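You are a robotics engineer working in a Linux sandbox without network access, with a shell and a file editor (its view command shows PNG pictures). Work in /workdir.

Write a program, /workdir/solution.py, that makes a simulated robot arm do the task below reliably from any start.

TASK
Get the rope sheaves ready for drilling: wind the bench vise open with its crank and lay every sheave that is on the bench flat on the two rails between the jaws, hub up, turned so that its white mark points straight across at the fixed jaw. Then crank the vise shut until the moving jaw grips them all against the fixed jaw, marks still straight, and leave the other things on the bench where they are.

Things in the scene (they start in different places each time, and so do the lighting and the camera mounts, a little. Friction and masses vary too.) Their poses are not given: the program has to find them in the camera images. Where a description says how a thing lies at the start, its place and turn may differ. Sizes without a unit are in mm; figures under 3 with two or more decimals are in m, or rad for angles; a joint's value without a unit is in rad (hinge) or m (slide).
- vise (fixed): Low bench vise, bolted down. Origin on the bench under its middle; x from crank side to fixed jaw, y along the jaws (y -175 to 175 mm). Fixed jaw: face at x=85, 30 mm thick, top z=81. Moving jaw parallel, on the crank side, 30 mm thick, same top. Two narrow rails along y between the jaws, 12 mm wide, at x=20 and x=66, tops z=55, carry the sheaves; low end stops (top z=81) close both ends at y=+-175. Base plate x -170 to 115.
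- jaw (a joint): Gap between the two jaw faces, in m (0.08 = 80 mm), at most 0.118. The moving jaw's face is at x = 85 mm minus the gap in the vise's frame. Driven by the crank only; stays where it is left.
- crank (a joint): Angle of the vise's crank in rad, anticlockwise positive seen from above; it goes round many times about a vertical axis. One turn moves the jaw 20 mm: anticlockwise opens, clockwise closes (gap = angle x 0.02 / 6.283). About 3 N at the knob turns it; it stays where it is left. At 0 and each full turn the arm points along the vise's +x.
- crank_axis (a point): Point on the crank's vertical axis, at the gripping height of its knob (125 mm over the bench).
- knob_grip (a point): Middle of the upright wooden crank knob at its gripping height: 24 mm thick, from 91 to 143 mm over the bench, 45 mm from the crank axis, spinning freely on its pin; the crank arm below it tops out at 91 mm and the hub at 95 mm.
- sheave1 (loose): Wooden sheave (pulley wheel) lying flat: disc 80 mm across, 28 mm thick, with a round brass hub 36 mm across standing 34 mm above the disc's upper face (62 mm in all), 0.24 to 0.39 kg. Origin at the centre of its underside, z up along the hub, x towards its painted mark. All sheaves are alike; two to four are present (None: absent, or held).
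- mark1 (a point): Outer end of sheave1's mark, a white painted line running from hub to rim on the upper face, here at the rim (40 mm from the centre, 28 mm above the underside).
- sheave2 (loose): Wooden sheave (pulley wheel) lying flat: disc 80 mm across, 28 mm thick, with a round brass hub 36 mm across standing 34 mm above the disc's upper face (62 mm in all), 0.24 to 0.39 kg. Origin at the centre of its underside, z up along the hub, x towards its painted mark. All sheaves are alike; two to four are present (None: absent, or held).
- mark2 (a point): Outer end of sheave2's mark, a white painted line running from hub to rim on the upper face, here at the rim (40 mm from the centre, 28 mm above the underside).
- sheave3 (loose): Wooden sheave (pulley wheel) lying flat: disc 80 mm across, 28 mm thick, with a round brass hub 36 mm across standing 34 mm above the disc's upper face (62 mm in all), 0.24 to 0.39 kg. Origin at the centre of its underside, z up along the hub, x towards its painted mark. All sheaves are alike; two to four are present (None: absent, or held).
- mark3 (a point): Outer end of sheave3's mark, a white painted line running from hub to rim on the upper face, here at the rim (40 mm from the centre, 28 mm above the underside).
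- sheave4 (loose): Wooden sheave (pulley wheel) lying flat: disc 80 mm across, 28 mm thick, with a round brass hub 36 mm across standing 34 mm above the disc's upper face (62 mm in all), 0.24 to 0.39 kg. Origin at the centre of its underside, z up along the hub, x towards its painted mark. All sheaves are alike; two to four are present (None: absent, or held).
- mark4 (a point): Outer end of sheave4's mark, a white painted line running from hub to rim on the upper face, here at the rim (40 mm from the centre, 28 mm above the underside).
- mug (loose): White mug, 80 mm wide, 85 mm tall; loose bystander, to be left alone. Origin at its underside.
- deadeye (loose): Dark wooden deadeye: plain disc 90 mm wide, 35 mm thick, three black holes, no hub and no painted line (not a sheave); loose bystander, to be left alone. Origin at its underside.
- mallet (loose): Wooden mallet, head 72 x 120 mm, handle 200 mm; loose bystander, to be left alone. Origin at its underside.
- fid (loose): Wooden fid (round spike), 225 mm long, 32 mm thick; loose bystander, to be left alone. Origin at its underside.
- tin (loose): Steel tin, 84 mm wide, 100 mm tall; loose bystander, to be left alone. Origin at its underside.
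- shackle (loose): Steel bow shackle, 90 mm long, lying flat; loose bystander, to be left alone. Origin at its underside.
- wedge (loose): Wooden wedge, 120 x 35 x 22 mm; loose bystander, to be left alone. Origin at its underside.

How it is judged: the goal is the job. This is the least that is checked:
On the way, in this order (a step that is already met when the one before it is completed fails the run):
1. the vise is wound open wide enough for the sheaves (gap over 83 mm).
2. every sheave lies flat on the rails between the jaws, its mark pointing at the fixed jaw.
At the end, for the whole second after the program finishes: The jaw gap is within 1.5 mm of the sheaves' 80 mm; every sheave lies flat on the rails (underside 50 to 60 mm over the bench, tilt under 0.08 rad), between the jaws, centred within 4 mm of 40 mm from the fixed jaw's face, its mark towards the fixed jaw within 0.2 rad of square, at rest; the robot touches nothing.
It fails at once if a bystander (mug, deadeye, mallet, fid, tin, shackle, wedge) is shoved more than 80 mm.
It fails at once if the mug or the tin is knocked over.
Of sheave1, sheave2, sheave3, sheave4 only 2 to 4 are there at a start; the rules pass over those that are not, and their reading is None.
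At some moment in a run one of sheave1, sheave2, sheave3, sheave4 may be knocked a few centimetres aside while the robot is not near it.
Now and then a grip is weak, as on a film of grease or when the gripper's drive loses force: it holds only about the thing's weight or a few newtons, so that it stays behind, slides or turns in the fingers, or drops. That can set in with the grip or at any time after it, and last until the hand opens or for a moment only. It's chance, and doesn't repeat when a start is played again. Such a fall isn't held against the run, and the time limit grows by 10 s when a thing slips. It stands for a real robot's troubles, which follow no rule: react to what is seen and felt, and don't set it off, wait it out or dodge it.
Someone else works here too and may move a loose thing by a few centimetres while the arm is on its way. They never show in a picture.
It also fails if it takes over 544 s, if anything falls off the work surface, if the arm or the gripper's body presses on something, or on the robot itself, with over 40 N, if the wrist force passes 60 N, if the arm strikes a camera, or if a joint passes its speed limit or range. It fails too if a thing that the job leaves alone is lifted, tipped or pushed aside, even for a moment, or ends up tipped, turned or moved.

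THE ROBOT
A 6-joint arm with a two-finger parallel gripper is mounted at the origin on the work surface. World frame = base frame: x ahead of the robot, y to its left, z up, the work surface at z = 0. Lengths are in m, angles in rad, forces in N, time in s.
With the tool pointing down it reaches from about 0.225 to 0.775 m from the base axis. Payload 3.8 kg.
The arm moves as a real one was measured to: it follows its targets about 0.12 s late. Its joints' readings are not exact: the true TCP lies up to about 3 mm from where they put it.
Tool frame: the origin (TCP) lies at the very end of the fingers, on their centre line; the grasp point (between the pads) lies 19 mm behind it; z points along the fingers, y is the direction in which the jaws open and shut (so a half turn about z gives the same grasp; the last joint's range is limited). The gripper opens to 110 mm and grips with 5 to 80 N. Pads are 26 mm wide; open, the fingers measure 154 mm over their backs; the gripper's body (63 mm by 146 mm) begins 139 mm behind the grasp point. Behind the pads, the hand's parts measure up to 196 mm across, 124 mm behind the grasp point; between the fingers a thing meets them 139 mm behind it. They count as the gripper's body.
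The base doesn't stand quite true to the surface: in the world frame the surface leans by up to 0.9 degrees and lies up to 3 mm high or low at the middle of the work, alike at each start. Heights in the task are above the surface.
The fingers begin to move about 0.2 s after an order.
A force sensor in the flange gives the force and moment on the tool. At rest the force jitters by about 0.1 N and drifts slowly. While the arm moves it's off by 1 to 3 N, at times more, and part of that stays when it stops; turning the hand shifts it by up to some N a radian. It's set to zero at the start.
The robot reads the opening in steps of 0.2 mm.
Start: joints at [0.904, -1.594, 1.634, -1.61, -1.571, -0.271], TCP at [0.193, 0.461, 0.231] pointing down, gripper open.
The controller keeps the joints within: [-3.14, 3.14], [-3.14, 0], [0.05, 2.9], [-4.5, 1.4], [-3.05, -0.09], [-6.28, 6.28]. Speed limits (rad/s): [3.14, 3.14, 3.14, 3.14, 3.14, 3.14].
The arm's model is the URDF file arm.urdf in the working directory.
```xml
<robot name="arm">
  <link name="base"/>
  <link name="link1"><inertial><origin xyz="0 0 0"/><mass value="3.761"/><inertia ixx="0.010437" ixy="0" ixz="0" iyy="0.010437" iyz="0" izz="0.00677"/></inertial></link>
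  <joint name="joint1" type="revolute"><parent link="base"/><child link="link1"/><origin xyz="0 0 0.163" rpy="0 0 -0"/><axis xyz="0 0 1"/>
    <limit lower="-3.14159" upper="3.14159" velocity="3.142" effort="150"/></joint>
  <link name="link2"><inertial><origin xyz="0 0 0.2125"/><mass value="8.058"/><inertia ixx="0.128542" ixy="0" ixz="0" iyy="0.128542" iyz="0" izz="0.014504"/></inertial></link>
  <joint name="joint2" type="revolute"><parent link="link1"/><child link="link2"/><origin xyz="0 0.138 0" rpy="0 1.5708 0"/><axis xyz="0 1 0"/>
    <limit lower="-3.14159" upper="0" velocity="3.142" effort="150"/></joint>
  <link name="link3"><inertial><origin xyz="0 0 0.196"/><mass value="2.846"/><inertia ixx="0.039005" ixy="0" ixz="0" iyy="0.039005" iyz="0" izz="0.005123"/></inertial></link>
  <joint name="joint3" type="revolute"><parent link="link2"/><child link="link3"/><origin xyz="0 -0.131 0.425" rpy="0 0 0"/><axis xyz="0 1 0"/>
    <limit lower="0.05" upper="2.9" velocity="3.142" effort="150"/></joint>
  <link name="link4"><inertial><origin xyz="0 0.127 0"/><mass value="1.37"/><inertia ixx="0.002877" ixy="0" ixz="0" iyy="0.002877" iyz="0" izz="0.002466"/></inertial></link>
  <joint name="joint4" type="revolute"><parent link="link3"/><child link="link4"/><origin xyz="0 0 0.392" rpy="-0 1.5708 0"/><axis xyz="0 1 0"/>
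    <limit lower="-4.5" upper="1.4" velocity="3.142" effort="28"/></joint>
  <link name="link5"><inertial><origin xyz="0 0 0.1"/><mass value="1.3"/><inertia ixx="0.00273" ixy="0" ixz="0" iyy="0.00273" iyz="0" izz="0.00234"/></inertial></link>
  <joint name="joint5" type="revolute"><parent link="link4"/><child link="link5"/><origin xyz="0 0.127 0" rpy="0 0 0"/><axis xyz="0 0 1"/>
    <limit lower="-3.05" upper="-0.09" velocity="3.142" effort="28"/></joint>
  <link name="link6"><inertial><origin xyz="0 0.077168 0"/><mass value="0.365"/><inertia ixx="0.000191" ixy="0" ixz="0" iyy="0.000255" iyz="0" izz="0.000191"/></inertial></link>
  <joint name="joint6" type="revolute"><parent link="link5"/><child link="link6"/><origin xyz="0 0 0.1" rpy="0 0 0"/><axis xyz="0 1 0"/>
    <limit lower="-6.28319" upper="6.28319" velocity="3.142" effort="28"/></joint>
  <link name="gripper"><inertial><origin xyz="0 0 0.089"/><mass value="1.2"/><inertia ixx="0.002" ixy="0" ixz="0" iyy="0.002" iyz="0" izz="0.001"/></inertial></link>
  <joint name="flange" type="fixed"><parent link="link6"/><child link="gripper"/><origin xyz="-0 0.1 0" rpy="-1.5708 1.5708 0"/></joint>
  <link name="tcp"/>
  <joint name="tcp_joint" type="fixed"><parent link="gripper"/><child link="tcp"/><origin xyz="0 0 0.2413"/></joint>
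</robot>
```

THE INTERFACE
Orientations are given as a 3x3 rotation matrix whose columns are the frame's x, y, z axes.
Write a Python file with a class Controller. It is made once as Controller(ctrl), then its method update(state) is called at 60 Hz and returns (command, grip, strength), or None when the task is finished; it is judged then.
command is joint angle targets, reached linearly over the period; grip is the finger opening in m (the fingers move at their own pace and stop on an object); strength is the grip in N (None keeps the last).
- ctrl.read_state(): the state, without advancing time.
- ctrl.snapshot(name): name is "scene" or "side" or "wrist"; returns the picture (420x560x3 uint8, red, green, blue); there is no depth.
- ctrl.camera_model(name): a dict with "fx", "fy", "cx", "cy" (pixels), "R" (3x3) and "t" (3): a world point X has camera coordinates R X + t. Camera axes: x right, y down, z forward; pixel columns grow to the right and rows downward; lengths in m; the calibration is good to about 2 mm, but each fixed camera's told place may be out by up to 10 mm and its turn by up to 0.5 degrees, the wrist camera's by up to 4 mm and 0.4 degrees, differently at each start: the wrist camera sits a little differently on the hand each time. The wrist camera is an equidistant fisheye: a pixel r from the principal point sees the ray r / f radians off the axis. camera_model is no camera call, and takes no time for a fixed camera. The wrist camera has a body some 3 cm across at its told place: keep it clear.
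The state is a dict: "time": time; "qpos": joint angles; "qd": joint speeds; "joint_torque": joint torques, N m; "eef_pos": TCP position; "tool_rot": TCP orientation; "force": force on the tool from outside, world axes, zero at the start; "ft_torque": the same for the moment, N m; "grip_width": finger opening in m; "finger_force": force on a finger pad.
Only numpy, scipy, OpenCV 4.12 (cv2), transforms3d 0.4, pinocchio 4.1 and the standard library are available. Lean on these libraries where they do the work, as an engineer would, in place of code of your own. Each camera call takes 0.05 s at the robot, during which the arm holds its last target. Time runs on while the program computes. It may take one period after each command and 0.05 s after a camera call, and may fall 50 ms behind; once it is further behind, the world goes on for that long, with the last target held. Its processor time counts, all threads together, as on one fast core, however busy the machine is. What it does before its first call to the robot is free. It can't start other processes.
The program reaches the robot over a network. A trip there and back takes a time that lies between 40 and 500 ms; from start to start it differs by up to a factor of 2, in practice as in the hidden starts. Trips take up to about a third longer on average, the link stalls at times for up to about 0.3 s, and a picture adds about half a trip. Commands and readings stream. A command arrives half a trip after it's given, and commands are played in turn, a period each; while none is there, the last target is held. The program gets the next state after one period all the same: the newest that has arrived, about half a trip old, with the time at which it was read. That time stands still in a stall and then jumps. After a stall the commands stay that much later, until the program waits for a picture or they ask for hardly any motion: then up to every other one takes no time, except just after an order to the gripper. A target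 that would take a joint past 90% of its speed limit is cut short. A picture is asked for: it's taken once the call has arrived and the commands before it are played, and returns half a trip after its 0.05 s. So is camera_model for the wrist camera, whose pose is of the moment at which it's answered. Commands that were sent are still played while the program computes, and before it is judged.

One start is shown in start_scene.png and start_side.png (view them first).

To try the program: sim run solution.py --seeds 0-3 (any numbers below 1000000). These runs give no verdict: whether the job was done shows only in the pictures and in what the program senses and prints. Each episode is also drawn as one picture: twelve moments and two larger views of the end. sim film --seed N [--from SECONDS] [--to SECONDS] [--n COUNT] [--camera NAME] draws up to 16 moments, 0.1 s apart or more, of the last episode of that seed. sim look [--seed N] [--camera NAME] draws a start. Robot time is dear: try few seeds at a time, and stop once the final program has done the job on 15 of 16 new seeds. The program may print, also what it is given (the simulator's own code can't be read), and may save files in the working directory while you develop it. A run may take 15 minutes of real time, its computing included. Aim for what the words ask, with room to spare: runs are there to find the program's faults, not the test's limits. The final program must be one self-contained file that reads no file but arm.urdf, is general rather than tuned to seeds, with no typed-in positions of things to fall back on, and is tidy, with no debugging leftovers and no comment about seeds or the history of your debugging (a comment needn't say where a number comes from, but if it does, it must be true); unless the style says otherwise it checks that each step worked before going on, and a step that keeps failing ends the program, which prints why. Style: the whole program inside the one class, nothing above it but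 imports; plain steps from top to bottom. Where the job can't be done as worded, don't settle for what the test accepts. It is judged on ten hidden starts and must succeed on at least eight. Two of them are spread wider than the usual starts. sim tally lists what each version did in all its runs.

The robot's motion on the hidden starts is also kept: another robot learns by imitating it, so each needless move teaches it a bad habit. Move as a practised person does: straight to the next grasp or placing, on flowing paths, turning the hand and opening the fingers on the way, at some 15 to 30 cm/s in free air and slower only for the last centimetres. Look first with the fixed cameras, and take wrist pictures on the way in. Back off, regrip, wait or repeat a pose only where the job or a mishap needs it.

View /workdir/start_scene.png

View /workdir/start_side.png

```bash
cd /workdir; ls -la; sim --help; sim run --help; sim look --help; sim film --help; nproc; python3 -V
```

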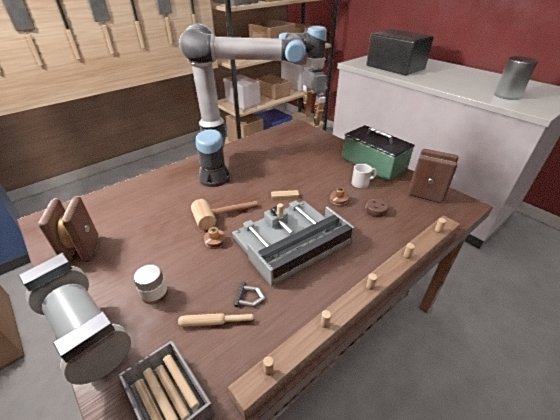

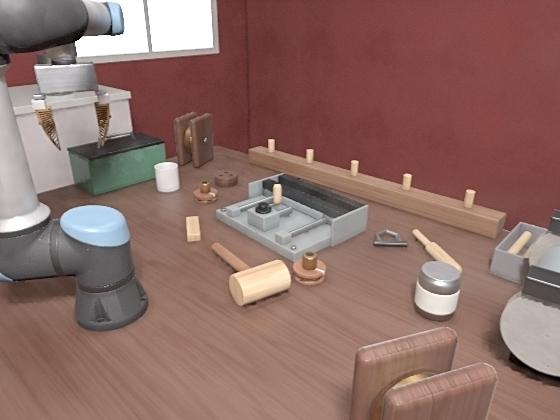

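```text
total 680
drwxr-xr-x  3 agent agent   4096 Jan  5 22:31 .
drwxr-xr-x 23 root  root    4096 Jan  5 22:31 ..
-rw-r--r--  1 agent agent   2853 Jan  1  1970 arm.urdf
drwxr-xr-x  2 agent agent   4096 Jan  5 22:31 pics
-rw-r--r--  1 agent agent 372029 Jan  1  1970 start_scene.png
-rw-r--r--  1 agent agent 305737 Jan  1  1970 start_side.png
usage: sim [-h] {run,look,film,tally} ...

positional arguments:
  {run,look,film,tally}

options:
  -h, --help            show this help message and exit
usage: sim run [-h] [--seeds SEEDS] [--film] program

positional arguments:
  program

options:
  -h, --help     show this help message and exit
  --seeds SEEDS
  --film
usage: sim look [-h] [--seed SEED] [--camera CAMERA]

options:
  -h, --help       show this help message and exit
  --seed SEED
  --camera CAMERA
usage: sim film [-h] [--seed SEED] [--from START] [--to STOP] [--n N]
                [--camera CAMERA]

options:
  -h, --help       show this help message and exit
  --seed SEED
  --from START
  --to STOP
  --n N
  --camera CAMERA
4
Python 3.13.15
```

```bash
cd /workdir; mkdir -p data dev; cat > dev/probe.py <<'E'
import numpy as np, cv2, pickle, time, os
class Controller:
    def __init__(s, ctrl):
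        s.c=ctrl
    def update(s, st):
        d={'state':st}
        for n in ('scene','side','wrist'):
            t0=s.c.read_state()['time']
            d[n]=(s.c.snapshot(n), s.c.camera_model(n))
            print(n, t0, s.c.read_state()['time'], d[n][1], -np.array(d[n][1]['R']).T@d[n][1]['t'])
        print(st)
        k=len([f for f in os.listdir('/workdir/data') if f.startswith('start')])
        pickle.dump(d,open(f'/workdir/data/start{k}.pkl','wb'))
        return None
E
time sim run dev/probe.py --seeds 0; ls data pics; sim look --seed 1; sim look --seed 1 --camera wrist; sim tally
```

```text
seed 0: ran (3.19 s)
  peaks (forces smoothed over 0.04 s; joint_speed as a share of its limit): {'wrist_N': 0.03, 'joint_speed': 0.0}
  printed:
    scene 0.0 0.3667 {'fx': 326.1015922309604, 'fy': 326.1015922309604, 'cx': 274.8028771267073, 'cy': 211.4147954204728, 'R': array([[ 0.65105929,  0.75889396,  0.01420409],
           [ 0.50007825, -0.41479177, -0.7601773 ],
           [-0.57100222,  0.50202365, -0.6495604 ]]), 't': array([-0.30431346, -0.1758885 ,  1.60360027])} [ 1.20174343 -0.64706073  0.91225128]
    side 0.3667 0.9 {'fx': 437.04019193321136, 'fy': 437.04019193321136, 'cx': 276.880250739852, 'cy': 208.68577330756642, 'R': array([[ 0.68399727, -0.72939912,  0.01116498],
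           [-0.26068178, -0.25869292, -0.93011988],
           [ 0.68131692,  0.63328895, -0.36708631]]), 't': array([-0.3718256 ,  0.20937131,  0.9396256 ])} [-0.33127584 -0.8121009   0.54381554]
    wrist 0.9 1.7417 {'fx': 325.19226210127806, 'fy': 325.19226210127806, 'cx': 280.7068328232293, 'cy': 207.05089400725473, 'R': array([[ 0.92235022, -0.38635164,  0.0015763 ],
           [-0.37889574, -0.90373761,  0.19923941],
           [-0.07555191, -0.18436576, -0.97994958]]), 't': array([-0.0083989 ,  0.46383172,  0.55480654])} [0.22540728 0.51822458 0.45128211]
    {'time': 0.0, 'qpos': array([ 0.903672, -1.59432 ,  1.63386 , -1.610292, -1.5708  , -0.27138 ]), 'qd': array([ 0.00107462, -0.00052319, -0.0023826 , -0.00066774, -0.00189014,
            0.00021918]), 'joint_torque': array([ 3.53085996e-01, -2.38409875e+01, -2.45175605e+01, -2.79948816e+00,
            1.66902635e-03,  8.07517158e-03]), 'eef_pos': array([0.19276075, 0.46132023, 0.23108234]), 'tool_rot': array([[-3.85495093e-01, -9.22709886e-01, -2.45406063e-05],
           [-9.22709885e-01,  3.85495093e-01, -3.70960352e-05],
           [ 4.36891617e-05,  8.34352048e-06, -9.99999999e-01]]), 'force': array([0., 0., 0.]), 'ft_torque': array([-6.89360063e-05, -9.69951632e-04,  5.86733829e-04]), 'finger_force': 0.0, 'grip_width': 0.11044000000000001}
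1 run
data:
start0.pkl

pics:
picture: /workdir/pics/look_1.png
picture: /workdir/pics/look_2.png
version 1, dev/probe.py: 1 runs, on seeds 0; peak wrist force 0 N, highest fall 0 mm
The program as it stands hasn't run.

real	0m3.143s
user	0m0.023s
sys	0m0.005s
```

```bash
cd /workdir; sed -i 's/^            print(n, t0.*/            print(n, t0, s.c.read_state()["time"], d[n][1]["fx"],-np.array(d[n][1]["R"]).T@d[n][1]["t"])/; s/^        print(st)//' dev/probe.py; for i in 1 2 3 4 5 6 7 8 9 10 11; do sim run dev/probe.py --seeds $i | grep -v peaks; done; ls data pics; python3 -c "
import cv2;print(cv2.imread('pics/look_1.png').shape)"
```

View /workdir/pics/look_1.png

View /workdir/pics/look_2.png

```text
seed 1: ran (3.93 s)
  printed:
    scene 0.0 0.4583 326.1015922309604 [ 1.20677134 -0.66713421  0.87002081]
    side 0.4583 1.25 437.04019193321136 [-0.33177573 -0.79824856  0.55876621]
    wrist 1.25 2.4083 325.19226210127806 [0.22540346 0.51822682 0.45127907]
1 run
seed 2: ran (3.83 s)
  printed:
    scene 0.0 0.475 326.1015922309604 [ 1.21998569 -0.63760732  0.89430951]
    side 0.475 1.175 437.04019193321136 [-0.33466384 -0.79194457  0.5812233 ]
    wrist 1.175 2.3167 325.19226210127806 [0.22540295 0.51822869 0.45127728]
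1 run
seed 3: ran (3.84 s)
  printed:
    scene 0.0 0.4583 326.1015922309604 [ 1.22049269 -0.65215094  0.89582092]
    side 0.4583 1.1667 437.04019193321136 [-0.35184875 -0.78442232  0.54626512]
    wrist 1.1667 2.3167 325.19226210127806 [0.2254068  0.51822689 0.45128009]
1 run
seed 4: ran (3.68 s)
  printed:
    scene 0.0 0.4667 326.1015922309604 [ 1.21759965 -0.62829308  0.89894852]
    side 0.4667 1.125 437.04019193321136 [-0.31650271 -0.8268287   0.57348779]
    wrist 1.125 2.1667 325.19226210127806 [0.22540159 0.51822658 0.45127859]
1 run
seed 5: ran (3.78 s)
  printed:
    scene 0.0 0.4667 326.1015922309604 [ 1.21017204 -0.65667288  0.89652105]
    side 0.4667 1.1333 437.04019193321136 [-0.35104129 -0.80198237  0.56618621]
    wrist 1.1333 2.2583 325.19226210127806 [0.22540569 0.51822754 0.45127925]
1 run
seed 6: ran (4.18 s)
  printed:
    scene 0.0 0.5167 326.1015922309604 [ 1.20444312 -0.64945794  0.90424576]
    side 0.5167 1.4083 437.04019193321136 [-0.33296117 -0.80785185  0.5602259 ]
    wrist 1.4083 2.6417 325.19226210127806 [0.2254045  0.51822703 0.45127926]
1 run
seed 7: ran (3.39 s)
  printed:
    scene 0.0 0.3917 326.1015922309604 [ 1.19541888 -0.66076992  0.87056474]
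    side 0.3917 0.9833 437.04019193321136 [-0.35096749 -0.81422478  0.56644984]
    wrist 0.9833 1.9083 325.19226210127806 [0.22539949 0.51822985 0.4512752 ]
1 run
seed 8: ran (4.18 s)
  printed:
    scene 0.0 0.5333 326.1015922309604 [ 1.23785075 -0.64528037  0.87064915]
    side 0.5333 1.275 437.04019193321136 [-0.3182869  -0.81283103  0.58537938]
    wrist 1.275 2.6583 325.19226210127806 [0.22540353 0.51823036 0.45127603]
1 run
seed 9: ran (3.74 s)
  printed:
    scene 0.0 0.4833 326.1015922309604 [ 1.20718929 -0.63774172  0.88317198]
    side 0.4833 1.1 437.04019193321136 [-0.31916191 -0.79437371  0.56537419]
    wrist 1.1 2.2417 325.19226210127806 [0.22539995 0.51822261 0.45128135]
1 run
seed 10: ran (4.27 s)
  printed:
    scene 0.0 0.5667 326.1015922309604 [ 1.20504894 -0.63845874  0.89537144]
    side 0.5667 1.3583 437.04019193321136 [-0.31503615 -0.7899795   0.58575385]
    wrist 1.3583 2.7083 325.19226210127806 [0.22540479 0.51822437 0.45128149]
1 run
seed 11: ran (4.34 s)
  printed:
    scene 0.0 0.5333 326.1015922309604 [ 1.1959659  -0.62949741  0.89423724]
    side 0.5333 1.3833 437.04019193321136 [-0.32367107 -0.81475619  0.59081034]
    wrist 1.3833 2.7333 325.19226210127806 [0.22539848 0.51823035 0.45127434]
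1 run
data:
start0.pkl
start1.pkl
start10.pkl
start11.pkl
start2.pkl
start3.pkl
start4.pkl
start5.pkl
start6.pkl
start7.pkl
start8.pkl
start9.pkl

pics:
look_1.png
look_2.png
(420, 560, 3)
```

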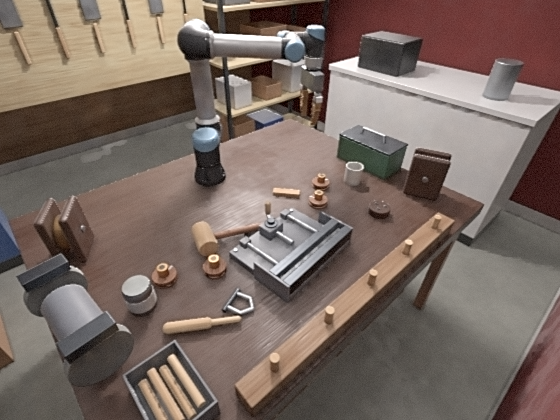

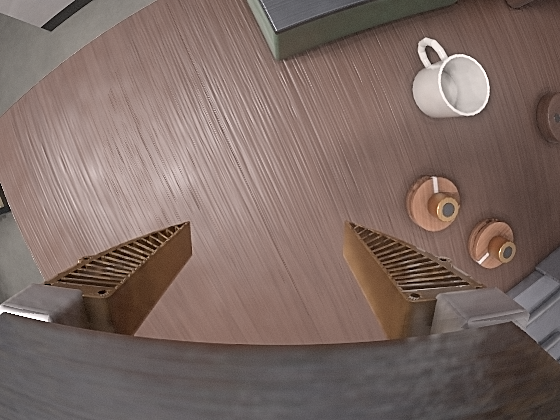

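```bash
cd /workdir; cat > dev/mont.py <<'E'
import pickle,cv2,numpy as np
D=[pickle.load(open(f'data/start{k}.pkl','rb')) for k in range(12)]
for n,(x0,x1,y0,y1) in dict(scene=(110,430,150,340),side=(110,460,140,340)).items():
    ims=[cv2.resize(d[n][0][y0:y1,x0:x1,::-1],None,fx=1.8,fy=1.8,interpolation=cv2.INTER_CUBIC) for d in D]
    cv2.imwrite(f'pics/m_{n}.png',np.vstack([np.hstack(ims[i:i+3]) for i in range(0,12,3)]))
ims=[]
for k in (0,1):
  ims.append(np.hstack([cv2.resize(D[k]['scene'][0][170:300,190:370,::-1],None,fx=5,fy=5,interpolation=cv2.INTER_CUBIC),cv2.resize(D[k]['side'][0][160:290,190:380,::-1],None,fx=5,fy=5,interpolation=cv2.INTER_CUBIC)]))
cv2.imwrite('pics/z.png',np.vstack(ims))
E
python3 dev/mont.py
```

View /workdir/pics/m_scene.png

View /workdir/pics/m_side.png

View /workdir/pics/z.png

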